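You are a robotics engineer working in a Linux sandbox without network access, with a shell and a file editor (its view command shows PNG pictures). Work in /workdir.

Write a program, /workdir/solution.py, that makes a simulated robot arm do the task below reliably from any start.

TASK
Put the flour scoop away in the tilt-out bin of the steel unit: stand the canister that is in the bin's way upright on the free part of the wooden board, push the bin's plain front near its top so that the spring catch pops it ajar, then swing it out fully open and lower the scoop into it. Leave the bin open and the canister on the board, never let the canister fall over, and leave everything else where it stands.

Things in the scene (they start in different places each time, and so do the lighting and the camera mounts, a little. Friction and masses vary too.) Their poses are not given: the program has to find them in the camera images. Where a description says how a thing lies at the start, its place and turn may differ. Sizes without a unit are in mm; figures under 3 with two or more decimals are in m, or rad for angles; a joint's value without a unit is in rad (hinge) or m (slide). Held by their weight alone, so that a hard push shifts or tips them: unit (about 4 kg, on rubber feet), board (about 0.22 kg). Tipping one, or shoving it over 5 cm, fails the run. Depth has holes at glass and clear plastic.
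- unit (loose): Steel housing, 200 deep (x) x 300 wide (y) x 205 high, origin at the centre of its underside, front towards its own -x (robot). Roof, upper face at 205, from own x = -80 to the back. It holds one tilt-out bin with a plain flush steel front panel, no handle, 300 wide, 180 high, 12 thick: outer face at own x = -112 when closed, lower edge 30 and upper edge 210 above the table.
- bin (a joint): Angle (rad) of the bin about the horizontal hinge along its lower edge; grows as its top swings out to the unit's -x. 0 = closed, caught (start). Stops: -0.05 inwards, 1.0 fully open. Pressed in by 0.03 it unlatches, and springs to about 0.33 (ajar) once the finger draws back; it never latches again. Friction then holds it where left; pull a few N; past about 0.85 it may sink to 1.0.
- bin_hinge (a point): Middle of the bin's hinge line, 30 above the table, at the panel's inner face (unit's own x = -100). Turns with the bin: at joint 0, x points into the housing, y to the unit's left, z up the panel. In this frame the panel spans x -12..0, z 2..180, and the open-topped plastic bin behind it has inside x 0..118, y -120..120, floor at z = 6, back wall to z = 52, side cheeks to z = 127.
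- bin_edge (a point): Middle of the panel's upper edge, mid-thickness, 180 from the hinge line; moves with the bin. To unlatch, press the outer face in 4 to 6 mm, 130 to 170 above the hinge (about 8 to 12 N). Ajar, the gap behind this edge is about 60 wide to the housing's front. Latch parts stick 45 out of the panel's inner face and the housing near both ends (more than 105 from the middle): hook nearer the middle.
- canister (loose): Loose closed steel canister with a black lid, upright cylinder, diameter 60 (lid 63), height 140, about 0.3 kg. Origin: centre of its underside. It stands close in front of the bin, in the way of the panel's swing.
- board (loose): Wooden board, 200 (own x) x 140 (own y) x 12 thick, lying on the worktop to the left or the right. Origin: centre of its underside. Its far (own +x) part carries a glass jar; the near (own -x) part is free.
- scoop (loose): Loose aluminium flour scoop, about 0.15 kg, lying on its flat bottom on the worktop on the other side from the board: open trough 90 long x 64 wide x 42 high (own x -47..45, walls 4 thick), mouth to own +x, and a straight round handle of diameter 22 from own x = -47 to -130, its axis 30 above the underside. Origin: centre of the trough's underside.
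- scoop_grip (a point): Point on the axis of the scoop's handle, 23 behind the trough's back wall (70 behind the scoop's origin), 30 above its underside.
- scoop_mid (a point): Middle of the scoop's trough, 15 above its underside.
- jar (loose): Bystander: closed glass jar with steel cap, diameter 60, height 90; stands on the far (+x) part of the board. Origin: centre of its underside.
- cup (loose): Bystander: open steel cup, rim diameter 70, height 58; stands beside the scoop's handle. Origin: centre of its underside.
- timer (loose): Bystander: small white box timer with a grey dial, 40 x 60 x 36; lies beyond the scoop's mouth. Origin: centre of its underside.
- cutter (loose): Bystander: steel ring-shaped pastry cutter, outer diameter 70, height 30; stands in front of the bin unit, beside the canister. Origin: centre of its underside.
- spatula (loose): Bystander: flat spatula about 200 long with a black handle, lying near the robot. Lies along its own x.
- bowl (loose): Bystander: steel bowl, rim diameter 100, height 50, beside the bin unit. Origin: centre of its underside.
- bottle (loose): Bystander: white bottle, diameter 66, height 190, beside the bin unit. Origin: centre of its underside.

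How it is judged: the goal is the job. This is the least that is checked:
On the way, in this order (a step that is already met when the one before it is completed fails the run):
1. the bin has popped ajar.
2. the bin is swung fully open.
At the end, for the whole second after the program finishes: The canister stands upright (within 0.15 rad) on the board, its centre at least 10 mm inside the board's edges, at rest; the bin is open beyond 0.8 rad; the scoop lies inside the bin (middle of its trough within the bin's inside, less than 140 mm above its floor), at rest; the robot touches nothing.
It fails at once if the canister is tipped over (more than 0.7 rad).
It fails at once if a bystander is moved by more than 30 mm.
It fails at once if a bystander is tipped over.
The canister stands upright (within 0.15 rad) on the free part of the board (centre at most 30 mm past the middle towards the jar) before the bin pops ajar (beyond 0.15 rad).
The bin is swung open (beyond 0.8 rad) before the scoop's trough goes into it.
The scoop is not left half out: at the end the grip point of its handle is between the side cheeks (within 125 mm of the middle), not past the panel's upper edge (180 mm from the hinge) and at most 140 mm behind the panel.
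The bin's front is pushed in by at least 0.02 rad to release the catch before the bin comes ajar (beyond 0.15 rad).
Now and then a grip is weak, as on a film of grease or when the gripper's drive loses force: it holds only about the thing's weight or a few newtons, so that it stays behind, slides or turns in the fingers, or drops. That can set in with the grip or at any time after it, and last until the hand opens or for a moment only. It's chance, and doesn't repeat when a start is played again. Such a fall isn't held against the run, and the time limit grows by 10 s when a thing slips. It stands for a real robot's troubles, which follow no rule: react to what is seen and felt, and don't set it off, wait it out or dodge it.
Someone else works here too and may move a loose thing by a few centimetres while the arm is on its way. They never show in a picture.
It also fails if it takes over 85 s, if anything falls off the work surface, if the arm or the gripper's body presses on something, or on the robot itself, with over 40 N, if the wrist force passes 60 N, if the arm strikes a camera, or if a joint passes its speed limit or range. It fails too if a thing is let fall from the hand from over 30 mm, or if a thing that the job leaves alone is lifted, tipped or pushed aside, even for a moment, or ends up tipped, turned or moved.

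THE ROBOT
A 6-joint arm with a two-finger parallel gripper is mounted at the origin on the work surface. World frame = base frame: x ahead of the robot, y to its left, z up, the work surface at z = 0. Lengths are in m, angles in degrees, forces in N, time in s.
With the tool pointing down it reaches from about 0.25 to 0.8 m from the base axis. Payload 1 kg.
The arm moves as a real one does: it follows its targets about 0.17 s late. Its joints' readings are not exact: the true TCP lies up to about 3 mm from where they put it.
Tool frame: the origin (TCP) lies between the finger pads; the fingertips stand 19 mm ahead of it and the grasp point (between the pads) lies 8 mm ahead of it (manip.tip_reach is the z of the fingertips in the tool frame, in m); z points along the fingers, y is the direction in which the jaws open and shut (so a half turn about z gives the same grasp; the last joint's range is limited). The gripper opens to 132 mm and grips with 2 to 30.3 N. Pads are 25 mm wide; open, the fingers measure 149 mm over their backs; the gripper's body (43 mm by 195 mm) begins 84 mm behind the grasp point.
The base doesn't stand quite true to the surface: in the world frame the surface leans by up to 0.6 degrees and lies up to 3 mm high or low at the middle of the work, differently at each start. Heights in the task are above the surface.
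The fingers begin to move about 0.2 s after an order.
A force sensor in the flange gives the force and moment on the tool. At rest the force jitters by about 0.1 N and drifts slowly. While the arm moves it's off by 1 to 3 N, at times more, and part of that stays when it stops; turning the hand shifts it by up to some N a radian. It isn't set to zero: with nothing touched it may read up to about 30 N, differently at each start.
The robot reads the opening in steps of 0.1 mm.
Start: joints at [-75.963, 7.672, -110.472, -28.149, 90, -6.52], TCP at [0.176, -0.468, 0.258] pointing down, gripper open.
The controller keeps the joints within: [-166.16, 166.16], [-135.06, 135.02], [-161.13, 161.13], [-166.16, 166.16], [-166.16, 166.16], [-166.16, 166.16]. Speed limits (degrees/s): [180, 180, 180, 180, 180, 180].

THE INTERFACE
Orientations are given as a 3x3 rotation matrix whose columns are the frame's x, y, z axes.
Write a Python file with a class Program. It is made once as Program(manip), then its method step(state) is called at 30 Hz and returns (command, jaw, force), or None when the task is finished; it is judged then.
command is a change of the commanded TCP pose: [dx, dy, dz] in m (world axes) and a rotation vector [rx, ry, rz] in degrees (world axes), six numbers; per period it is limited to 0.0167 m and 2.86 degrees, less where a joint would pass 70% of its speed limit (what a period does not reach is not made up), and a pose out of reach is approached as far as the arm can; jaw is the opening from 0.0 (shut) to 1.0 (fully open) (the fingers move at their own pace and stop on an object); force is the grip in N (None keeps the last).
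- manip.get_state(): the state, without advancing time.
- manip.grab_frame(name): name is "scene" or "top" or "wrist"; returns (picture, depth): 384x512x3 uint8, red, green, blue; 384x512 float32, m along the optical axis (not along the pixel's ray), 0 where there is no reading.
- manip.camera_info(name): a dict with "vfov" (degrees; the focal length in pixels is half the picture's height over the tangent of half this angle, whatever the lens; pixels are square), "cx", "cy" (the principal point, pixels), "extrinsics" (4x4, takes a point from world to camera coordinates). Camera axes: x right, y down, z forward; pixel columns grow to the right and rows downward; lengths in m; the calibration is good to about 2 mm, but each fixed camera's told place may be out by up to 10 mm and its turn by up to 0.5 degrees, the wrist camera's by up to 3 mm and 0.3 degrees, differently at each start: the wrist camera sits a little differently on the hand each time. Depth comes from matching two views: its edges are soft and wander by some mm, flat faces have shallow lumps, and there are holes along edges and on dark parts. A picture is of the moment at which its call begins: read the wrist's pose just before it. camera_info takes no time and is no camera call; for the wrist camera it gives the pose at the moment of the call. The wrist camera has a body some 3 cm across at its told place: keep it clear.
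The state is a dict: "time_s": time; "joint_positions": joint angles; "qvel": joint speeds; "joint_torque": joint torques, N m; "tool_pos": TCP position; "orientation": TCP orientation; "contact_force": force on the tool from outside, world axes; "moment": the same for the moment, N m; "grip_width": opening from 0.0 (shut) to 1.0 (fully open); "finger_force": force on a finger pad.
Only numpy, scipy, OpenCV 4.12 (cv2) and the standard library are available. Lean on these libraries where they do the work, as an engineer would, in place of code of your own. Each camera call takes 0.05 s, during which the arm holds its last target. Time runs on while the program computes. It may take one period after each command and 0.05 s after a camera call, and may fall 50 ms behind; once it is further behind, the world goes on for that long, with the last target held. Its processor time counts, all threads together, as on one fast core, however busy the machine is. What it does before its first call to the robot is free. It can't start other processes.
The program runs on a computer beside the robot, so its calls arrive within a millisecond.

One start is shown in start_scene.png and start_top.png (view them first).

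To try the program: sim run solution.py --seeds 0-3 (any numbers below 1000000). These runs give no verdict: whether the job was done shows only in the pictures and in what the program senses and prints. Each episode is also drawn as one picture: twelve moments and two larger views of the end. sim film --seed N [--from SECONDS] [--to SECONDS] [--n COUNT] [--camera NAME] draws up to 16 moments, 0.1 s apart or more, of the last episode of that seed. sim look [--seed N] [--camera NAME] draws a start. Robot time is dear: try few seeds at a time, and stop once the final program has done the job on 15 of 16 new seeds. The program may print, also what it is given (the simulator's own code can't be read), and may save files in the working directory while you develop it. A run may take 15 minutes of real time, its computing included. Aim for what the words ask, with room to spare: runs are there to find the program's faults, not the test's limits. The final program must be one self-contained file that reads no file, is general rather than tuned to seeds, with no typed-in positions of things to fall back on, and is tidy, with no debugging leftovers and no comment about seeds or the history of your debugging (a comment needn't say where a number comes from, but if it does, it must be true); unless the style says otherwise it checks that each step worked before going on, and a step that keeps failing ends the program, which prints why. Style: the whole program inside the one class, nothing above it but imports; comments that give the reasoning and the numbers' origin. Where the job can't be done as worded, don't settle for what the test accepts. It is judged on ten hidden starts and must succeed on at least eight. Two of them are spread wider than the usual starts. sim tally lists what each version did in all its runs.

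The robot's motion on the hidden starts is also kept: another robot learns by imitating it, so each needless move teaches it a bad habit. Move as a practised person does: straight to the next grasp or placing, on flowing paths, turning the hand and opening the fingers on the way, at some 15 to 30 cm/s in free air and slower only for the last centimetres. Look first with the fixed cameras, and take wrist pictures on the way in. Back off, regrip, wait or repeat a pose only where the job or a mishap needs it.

View /workdir/start_scene.png

View /workdir/start_top.png

```bash
cd /workdir; ls -la; sim --help; sim run --help; sim look --help; sim film --help; nproc; python3 -c "import matplotlib; print(matplotlib.__version__)"; python3 --version
```

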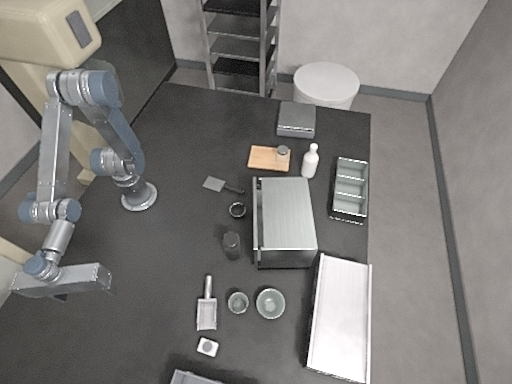

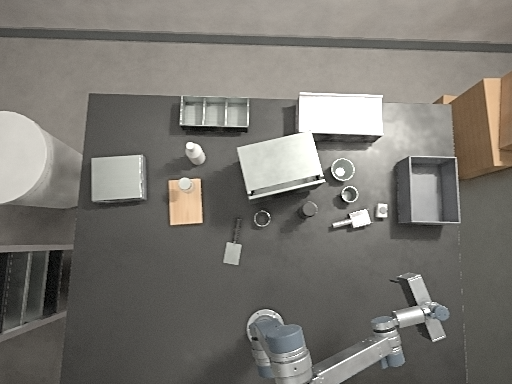

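```text
total 540
drwxr-xr-x  3 agent agent   4096 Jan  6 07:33 .
drwxr-xr-x 23 root  root    4096 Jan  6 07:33 ..
drwxr-xr-x  2 agent agent   4096 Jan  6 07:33 pics
-rw-r--r--  1 agent agent 278692 Jan  1  1970 start_scene.png
-rw-r--r--  1 agent agent 254897 Jan  1  1970 start_top.png
usage: sim [-h] {run,look,film,tally} ...

positional arguments:
  {run,look,film,tally}

options:
  -h, --help            show this help message and exit
usage: sim run [-h] [--seeds SEEDS] [--film] program

positional arguments:
  program

options:
  -h, --help     show this help message and exit
  --seeds SEEDS
  --film
usage: sim look [-h] [--seed SEED] [--camera CAMERA]

options:
  -h, --help       show this help message and exit
  --seed SEED
  --camera CAMERA
usage: sim film [-h] [--seed SEED] [--from START] [--to STOP] [--n N]
                [--camera CAMERA]

options:
  -h, --help       show this help message and exit
  --seed SEED
  --from START
  --to STOP
  --n N
  --camera CAMERA
4
Python 3.13.15
Traceback (most recent call last):
  File "<string>", line 1, in <module>
    import matplotlib; print(matplotlib.__version__)
    ^^^^^^^^^^^^^^^^^
ModuleNotFoundError: No module named 'matplotlib'
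```

```bash
cd /workdir; mkdir -p data; cat > cap.py <<'E'
import numpy as np, pickle, os, glob
class Program:
    def __init__(s, m):
        s.m=m
    def step(s, st):
        d={'state':st,'tip':s.m.tip_reach}
        for n in ('scene','top','wrist'):
            d[n]=(s.m.camera_info(n),)+tuple(s.m.grab_frame(n))
        d['top2']=s.m.grab_frame('top')
        k=len(glob.glob('/workdir/data/s*.pkl'))
        pickle.dump(d,open(f'/workdir/data/s{k}_{os.getpid()}.pkl','wb'))
        print(k,os.getpid(),st, [a for a in dir(s.m) if not a.startswith('_')])
        for n in ('scene','top','wrist'): print(n,d[n][0])
        return None
E
time sim run cap.py --seeds 0; ls data pics; python3 -c "import cv2,scipy;print(cv2.__version__,scipy.__version__)"
```

```text
seed 0: ran (1.5 s)
  peaks (forces smoothed over 0.04 s; joint_speed as a share of its limit): {'wrist_N': 0.02, 'joint_speed': 0.0}
  printed:
    0 861 {'time_s': 0.0, 'joint_positions': array([ -75.96336746,    7.70406388, -110.5408903 ,  -28.11062811,
             90.0003254 ,   -6.5221444 ]), 'qvel': array([ 0.03206479, -0.00199622, -0.03559921, -0.0130832 , -0.02340239,
           -0.0028148 ]), 'joint_torque': array([-2.93631951e-02, -1.67653098e+01,  9.59670076e+00, -1.94588744e+00,
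           -5.47981695e-03,  2.54994024e-03]), 'tool_pos': array([ 0.17542132, -0.4676393 ,  0.25660976]), 'orientation': array([[ 3.51167421e-01, -9.36312515e-01, -5.63113558e-04],
           [-9.36309788e-01, -3.51167767e-01,  2.27580486e-03],
           [-2.32861190e-03, -2.71939789e-04, -9.99997252e-01]]), 'contact_force': array([  3.90158537,   6.84903101, -11.43067429]), 'moment': array([ 0.22569711, -0.02604708,  0.06286733]), 'finger_force': 0.0, 'grip_width': 0.9999241274658572} ['PlanningError', 'camera_info', 'get_state', 'grab_frame', 'tip_reach']
    scene {'vfov': 69.3999910259889, 'cx': 256.06552979062235, 'cy': 190.08144242700018, 'extrinsics': array([[ 0.9542975 ,  0.29884921,  0.00233136, -0.50881555],
           [ 0.24330212, -0.77234489, -0.58676013, -0.00265716],
           [-0.17355218,  0.56051095, -0.80975744,  1.33747418],
           [ 0.        ,  0.        ,  0.        ,  1.        ]])}
    top {'vfov': 62.08384376346924, 'cx': 253.02772943237952, 'cy': 198.5537098450996, 'extrinsics': array([[ 0.00818211, -0.99995019, -0.00571586,  0.05123244],
           [-0.99218396, -0.00740654, -0.1245638 ,  0.54174593],
           [ 0.12451526,  0.00669038, -0.99219514,  1.37456666],
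           [ 0.        ,  0.        ,  0.        ,  1.        ]])}
    wrist {'vfov': 55.33296108853909, 'cx': 254.30420624170628, 'cy': 191.94730029919128, 'extrinsics': array([[-9.36252148e-01, -3.51328693e-01,  2.56304584e-04,
            -2.31989183e-03],
           [-3.36642606e-01,  8.97323592e-01,  2.85450744e-01,
             4.40826780e-01],
           [-1.00517025e-01,  2.67167589e-01, -9.58393347e-01,
             5.41391056e-01],
           [ 0.00000000e+00,  0.00000000e+00,  0.00000000e+00,
             1.00000000e+00]])}
1 run
data:
s0_861.pkl

pics:
4.12.0 1.16.1

real	0m3.045s
user	0m0.025s
sys	0m0.004s
```

```bash
cd /workdir; sed -i '/print(n,d/d; s/print(k,os.getpid.*/print(k)/' cap.py; rm data/*; for i in $(seq 0 15); do sim run cap.py --seeds $i >/dev/null; mv data/s*_*.pkl data/d$i.pkl; done; ls data pics
cat > v.py <<'E'
import pickle,numpy as np,cv2
ims=[]
for i in range(16):
    d=pickle.load(open(f'data/d{i}.pkl','rb'))
    ims.append(cv2.resize(d['top'][1][60:300,90:440,::-1],None,fx=1.4,fy=1.4,interpolation=cv2.INTER_CUBIC))
cv2.imwrite('o.png',np.vstack([np.hstack(ims[i*4:i*4+4]) for i in range(4)]))
E
python3 v.py
```

View /workdir/o.png

```text
data:
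d0.pkl
d1.pkl
d10.pkl
d11.pkl
d12.pkl
d13.pkl
d14.pkl
d15.pkl
d2.pkl
d3.pkl
d4.pkl
d5.pkl
d6.pkl
d7.pkl
d8.pkl
d9.pkl

pics:
```

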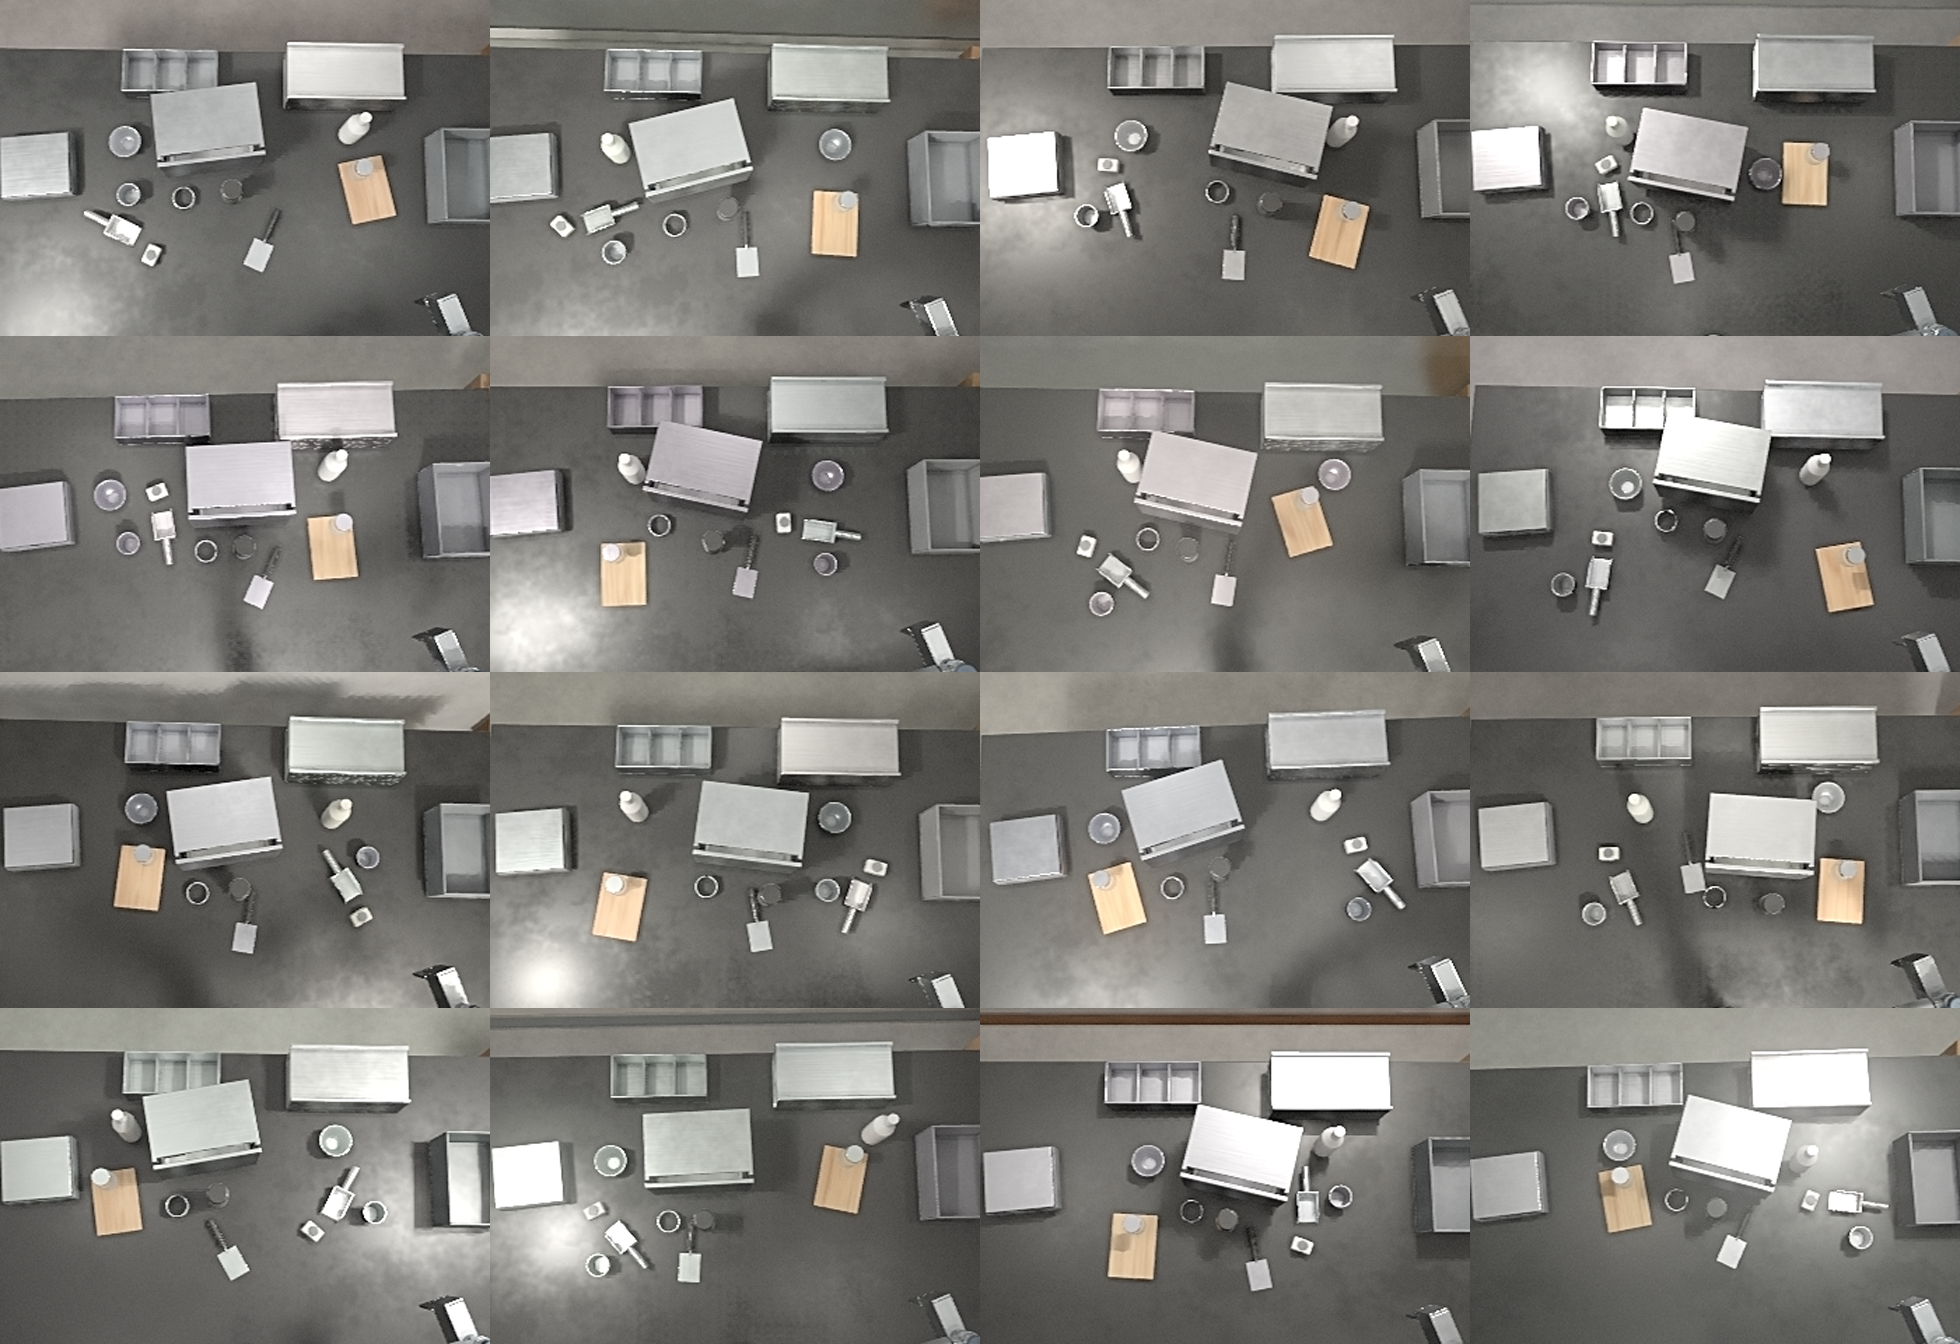

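```bash
cd /workdir; cat > lib.py <<'E'
import pickle,numpy as np,cv2
def load(i): return pickle.load(open(f'data/d{i}.pkl','rb'))
def cloud(info,dep):
    f=192/np.tan(np.radians(info['vfov'])/2)
    v,u=np.mgrid[:384,:512]
    P=np.stack([(u-info['cx'])/f*dep,(v-info['cy'])/f*dep,dep],-1)
    T=np.linalg.inv(info['extrinsics'])
    return P@T[:3,:3].T+T[:3,3]
def col(z,ok,lo=-.01,hi=.22):
    c=cv2.applyColorMap((np.clip((z-lo)/(hi-lo),0,1)*255).astype(np.uint8),cv2.COLORMAP_TURBO); c[~ok]=255; return c
E
cat > v.py <<'E'
from lib import *
rows=[]
for i in (0,3):
  d=load(i)
  for n,sl in (('top',np.s_[90:280,140:420]),('scene',np.s_[140:370,140:380])):
    info,im,dep=d[n]; P=cloud(info,dep)
    a=[im[...,::-1],col(P[...,2],dep>0),col(P[...,2],dep>0,-.015,.06)]
    rows.append(np.hstack([cv2.resize(x[sl],(660,int(660*x[sl].shape[0]/x[sl].shape[1])),interpolation=cv2.INTER_NEAREST) for x in a]))
    print(np.linalg.inv(info['extrinsics'])[:3,3])
cv2.imwrite('o.png',np.vstack(rows))
s=d['state'];T=np.eye(4);T[:3,:3]=s['orientation'];T[:3,3]=s['tool_pos']
print(np.linalg.inv(T)@np.linalg.inv(d['wrist'][0]['extrinsics']),d['tip'])
print(np.abs(d['top'][2]-d['top2'][1])[100:250,150:400].mean())
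cv2.imwrite('o2.png',np.hstack([d['wrist'][1][...,::-1],col(d['wrist'][2],d['wrist'][2]>0,0,.5)]))
E
python3 v.py
```

View /workdir/o.png

View /workdir/o2.png

```text
[0.3659379  0.04604597 1.43161312]
[ 0.71832946 -0.59966205  1.08265678]
[0.37553644 0.03820635 1.44161642]
[ 0.69702594 -0.56656341  1.07279664]
[[ 1.81890442e-04 -9.59064641e-01 -2.83187184e-01  7.72530617e-02]
 [ 9.99999828e-01  1.65537415e-05  5.86235224e-04  2.12496258e-03]
 [-5.57549667e-04 -2.83187242e-01  9.59064479e-01 -1.36622917e-01]
 [ 0.00000000e+00  0.00000000e+00  0.00000000e+00  1.00000000e+00]] 0.019
0.053876385
```

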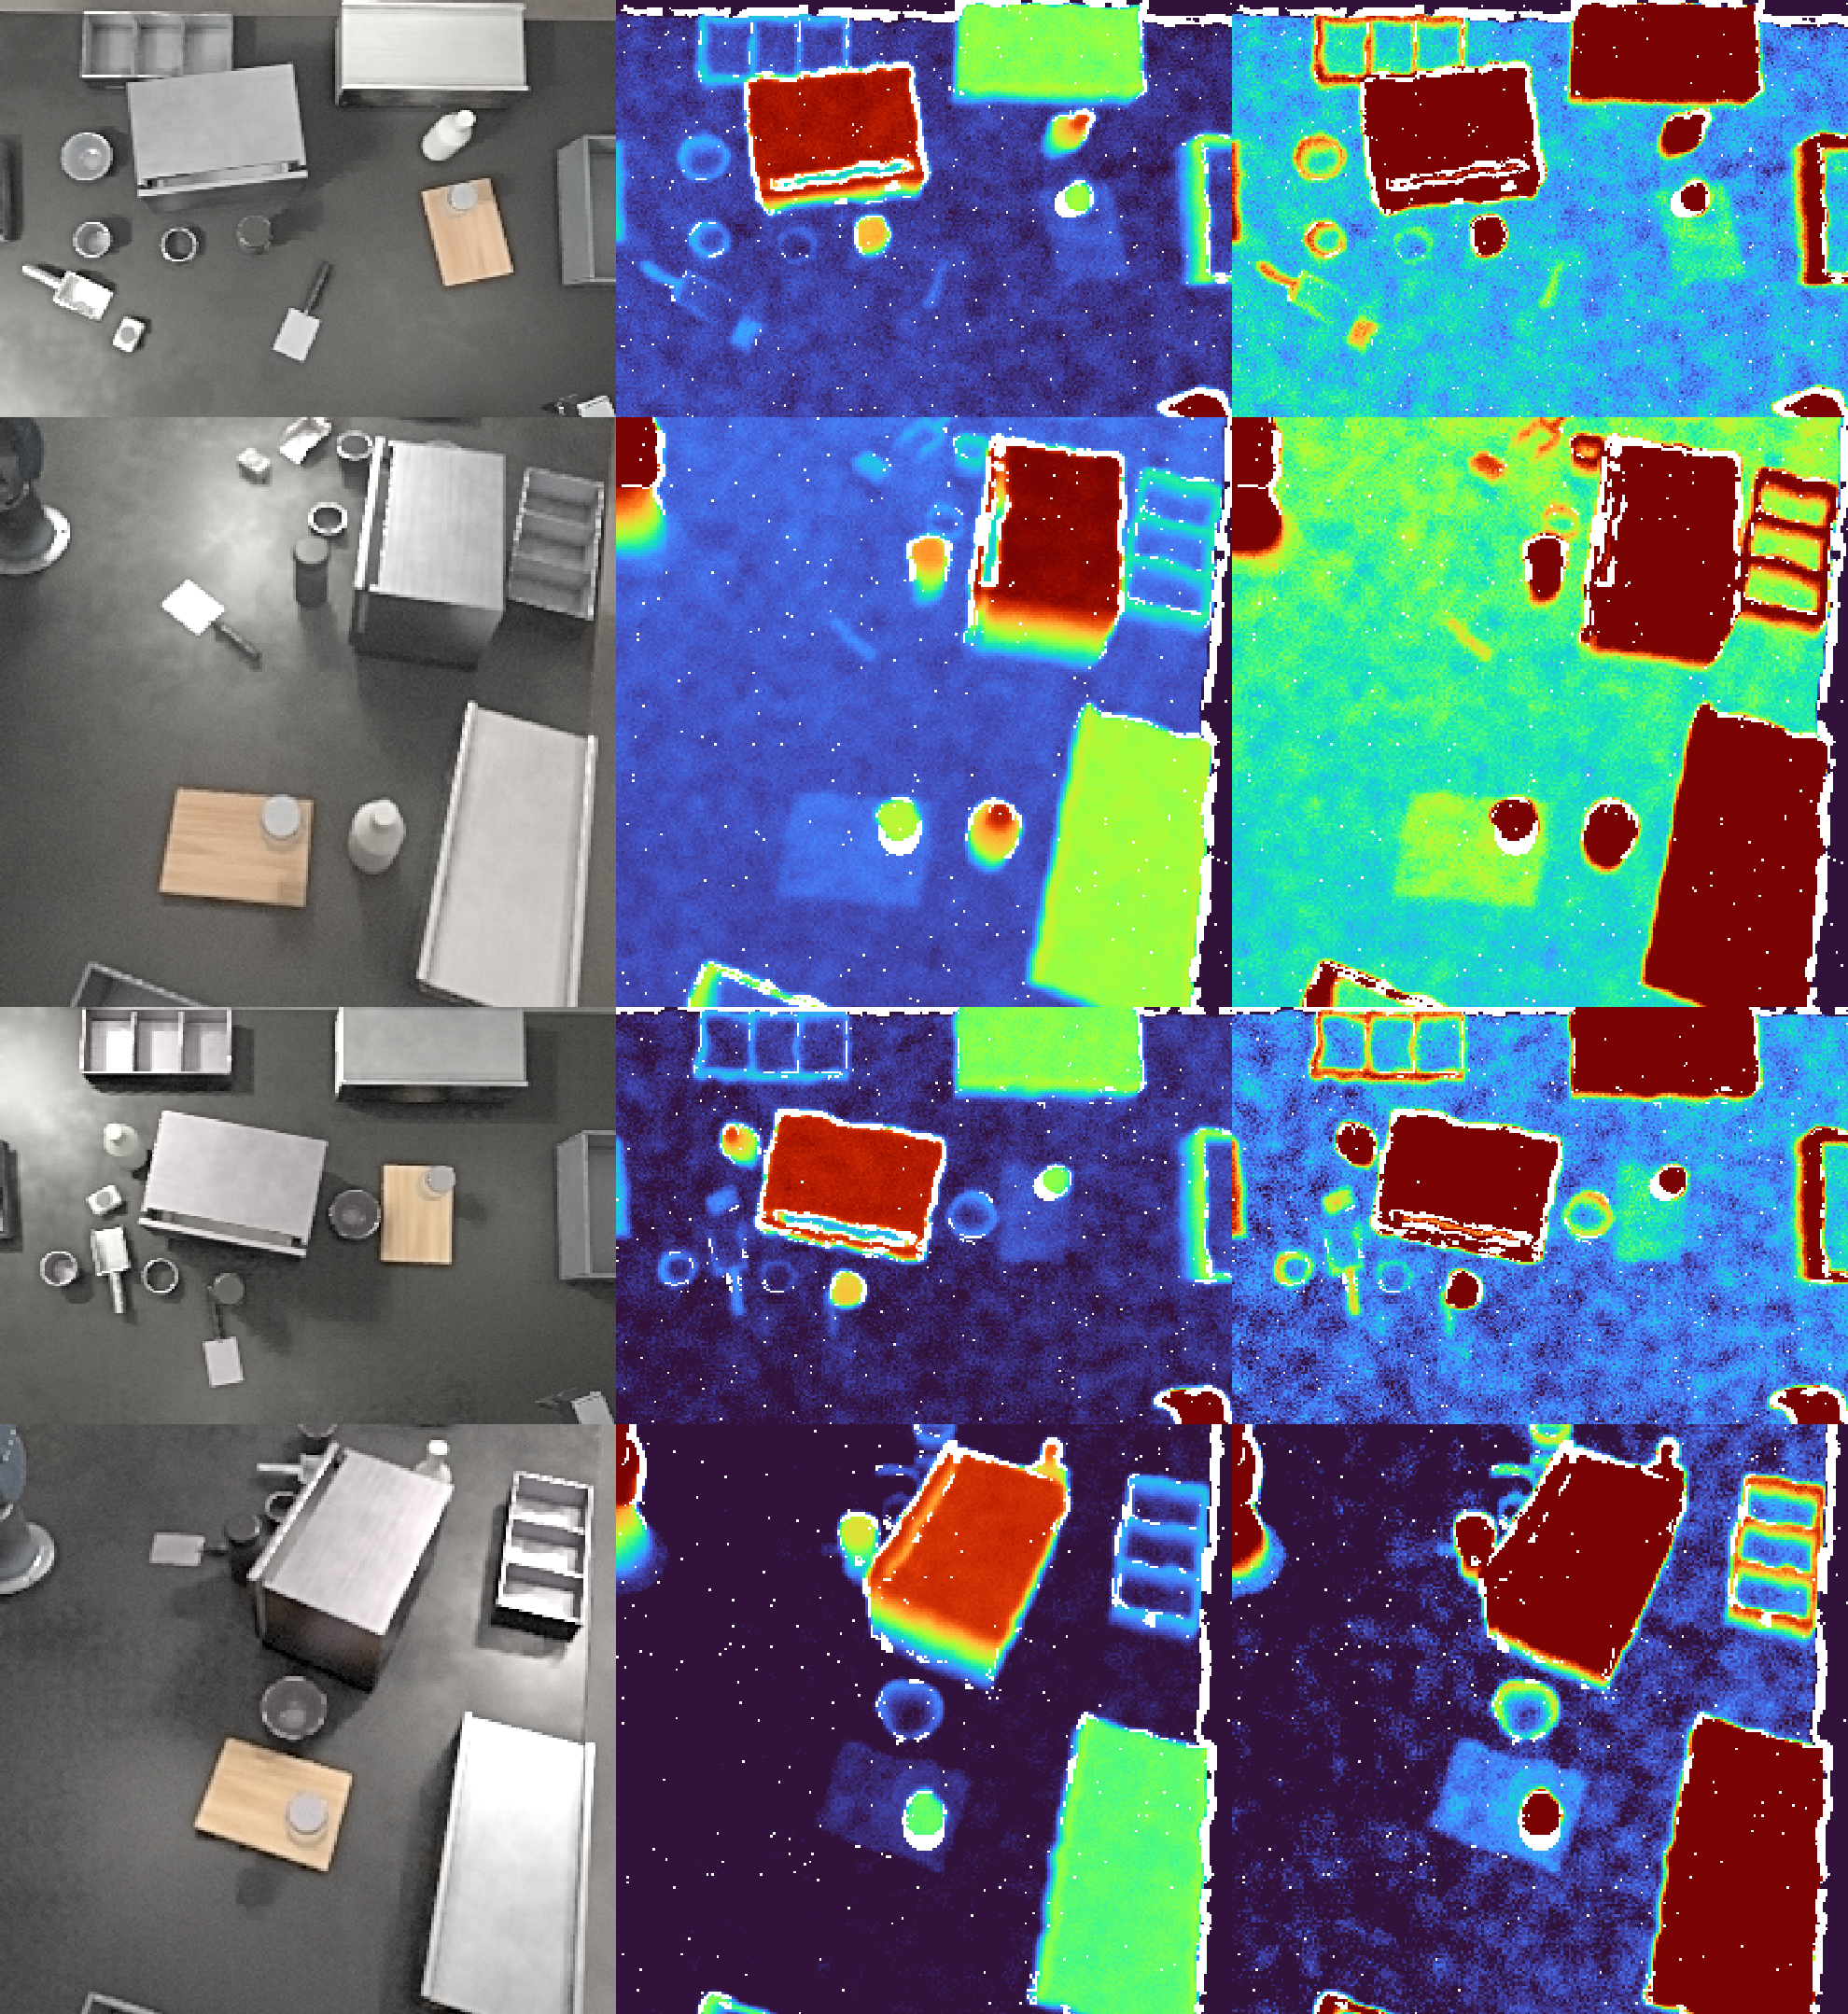

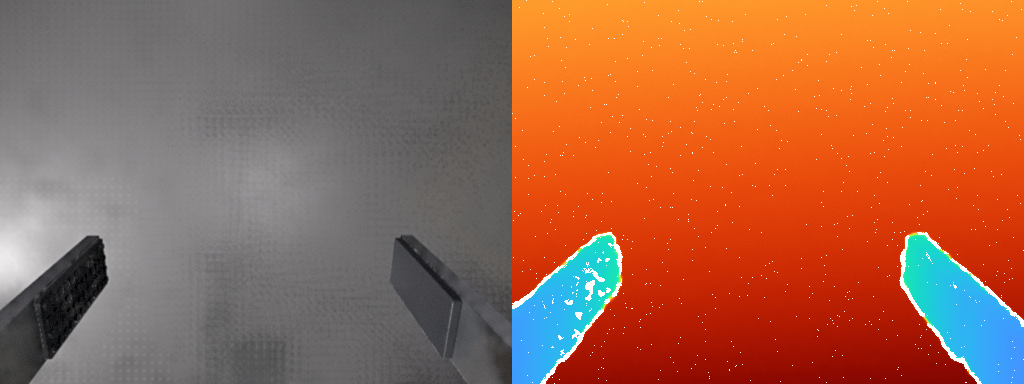

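```bash
cd /workdir; cat > p1.py <<'E'
from lib import *
import time
G=.004; X0,Y0=.15,-.65; NX,NY=170,325
def hmap(d):
    info,im,dep=d['top']; P=cloud(info,dep); ok=(dep>0)&(P[...,0]>X0)&(P[...,0]<X0+G*NX)&(P[...,1]>Y0)&(P[...,1]<Y0+G*NY)
    p=P[ok]; c=im[ok]
    q=p[::7]; A=np.c_[q[:,:2],np.ones(len(q))]; w=np.array([0,0,np.median(q[:,2])])
    for t in (.02,.01,.006):
        k=np.abs(q[:,2]-A@w)<t; w=np.linalg.lstsq(A[k],q[k,2],rcond=None)[0]
    h=p[:,2]-p[:,:2]@w[:2]-w[2]
    return p,h,c,w
ims=[]
for i in range(16):
    d=load(i);p,h,c,w=hmap(d)
    def comps(k):
        M=np.zeros((NX,NY),np.uint8); ij=((p[k,:2]-[X0,Y0])/G).astype(int); M[ij[:,0],ij[:,1]]=1
        M=cv2.morphologyEx(M,cv2.MORPH_CLOSE,np.ones((3,3)))
        n,L=cv2.connectedComponents(M); l=L[ij[:,0],ij[:,1]]
        return [p[k][l==j] for j in range(1,n) if (l==j).sum()>30]
    u=max(comps((h>.19)&(h<.225)),key=len)
    r=cv2.minAreaRect(u[:,:2].astype(np.float32)); a=np.radians((r[2]+45)%90-45); c0=np.array(r[0])
    R=np.array([[np.cos(a),np.sin(a)],[-np.sin(a),np.cos(a)]])
    cs=[(R@(x[:,:2].mean(0)-c0)*1000).round() for x in comps((h>.125)&(h<.155)) if 100<len(x)<300]
    print(i,w.round(3),np.round(r[0],3),np.round(r[1],3),round(np.degrees(a)),cs)
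    H=np.zeros((NX,NY));ij=((p[:,:2]-[X0,Y0])/G).astype(int); o=np.argsort(h);H[ij[o,0],ij[o,1]]=h[o]
    ims.append(cv2.resize(col(H,H!=0,-.01,.07)[::-1,::-1],None,fx=1.5,fy=1.5))
cv2.imwrite('o.png',np.vstack([np.hstack(ims[i*4:i*4+4]) for i in range(4)]))
d=load(0);a=d['top'][2][250:290,250:350];b=d['top2'][1][250:290,250:350];k=(a>0)&(b>0);print(np.std((a-b)[k])/1.414, np.std(cloud(d['top'][0],d['top'][2])[250:290,250:350,2][k]))
E
python3 p1.py
```

View /workdir/o.png

```text
0 [-0.003  0.006  0.006] [0.735 0.115] [0.188 0.297] 7 [array([-202.,  -46.])]
1 [-0.01   0.006  0.004] [0.665 0.136] [0.185 0.297] 16 [array([-199.,  -62.])]
2 [0.003 0.009 0.004] [ 0.691 -0.093] [0.299 0.22 ] -14 [array([-191.,  -55.])]
3 [ 0.009 -0.004 -0.008] [0.614 0.075] [0.299 0.217] -11 [array([-186.,  -31.])]
4 [-0.008 -0.     0.009] [0.688 0.009] [0.183 0.292] 2 [array([-198.,   -1.])]
5 [ 0.     0.008 -0.003] [0.713 0.084] [0.291 0.178] -13 [array([-211.,  -75.])]
6 [-0.003 -0.003  0.01 ] [0.694 0.079] [0.296 0.178] -12 [array([-209.,  -21.])]
7 [ 0.012  0.007 -0.011] [0.728 0.036] [0.295 0.214] -8 [array([-193.,  -37.])]
8 [-0.003 -0.002  0.009] [0.667 0.075] [0.177 0.294] 9 [array([-211.,  -19.])]
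9 [-0.005 -0.005 -0.002] [ 0.664 -0.02 ] [0.3   0.215] -6 [array([-189.,  -82.])]
10 [-0.01   0.011  0.008] [0.686 0.149] [0.218 0.297] 17 [array([-187.,  -48.])]
11 [-0.    -0.003 -0.004] [ 0.6   -0.107] [0.301 0.177] -5 [array([-206.,  -56.])]
12 [ 0.011  0.    -0.004] [0.743 0.151] [0.181 0.293] 10 []
13 [ 0.002  0.005 -0.001] [0.69  0.127] [0.187 0.296] 2 [array([-215.,  -11.])]
14 [ 0.005 -0.006  0.004] [ 0.688 -0.015] [0.295 0.182] -12 [array([-203.,   -1.])]
15 [ 0.     0.01  -0.005] [ 0.713 -0.045] [0.296 0.191] -18 [array([-198.,   -9.])]
0.003273823 0.004223893743795825
```

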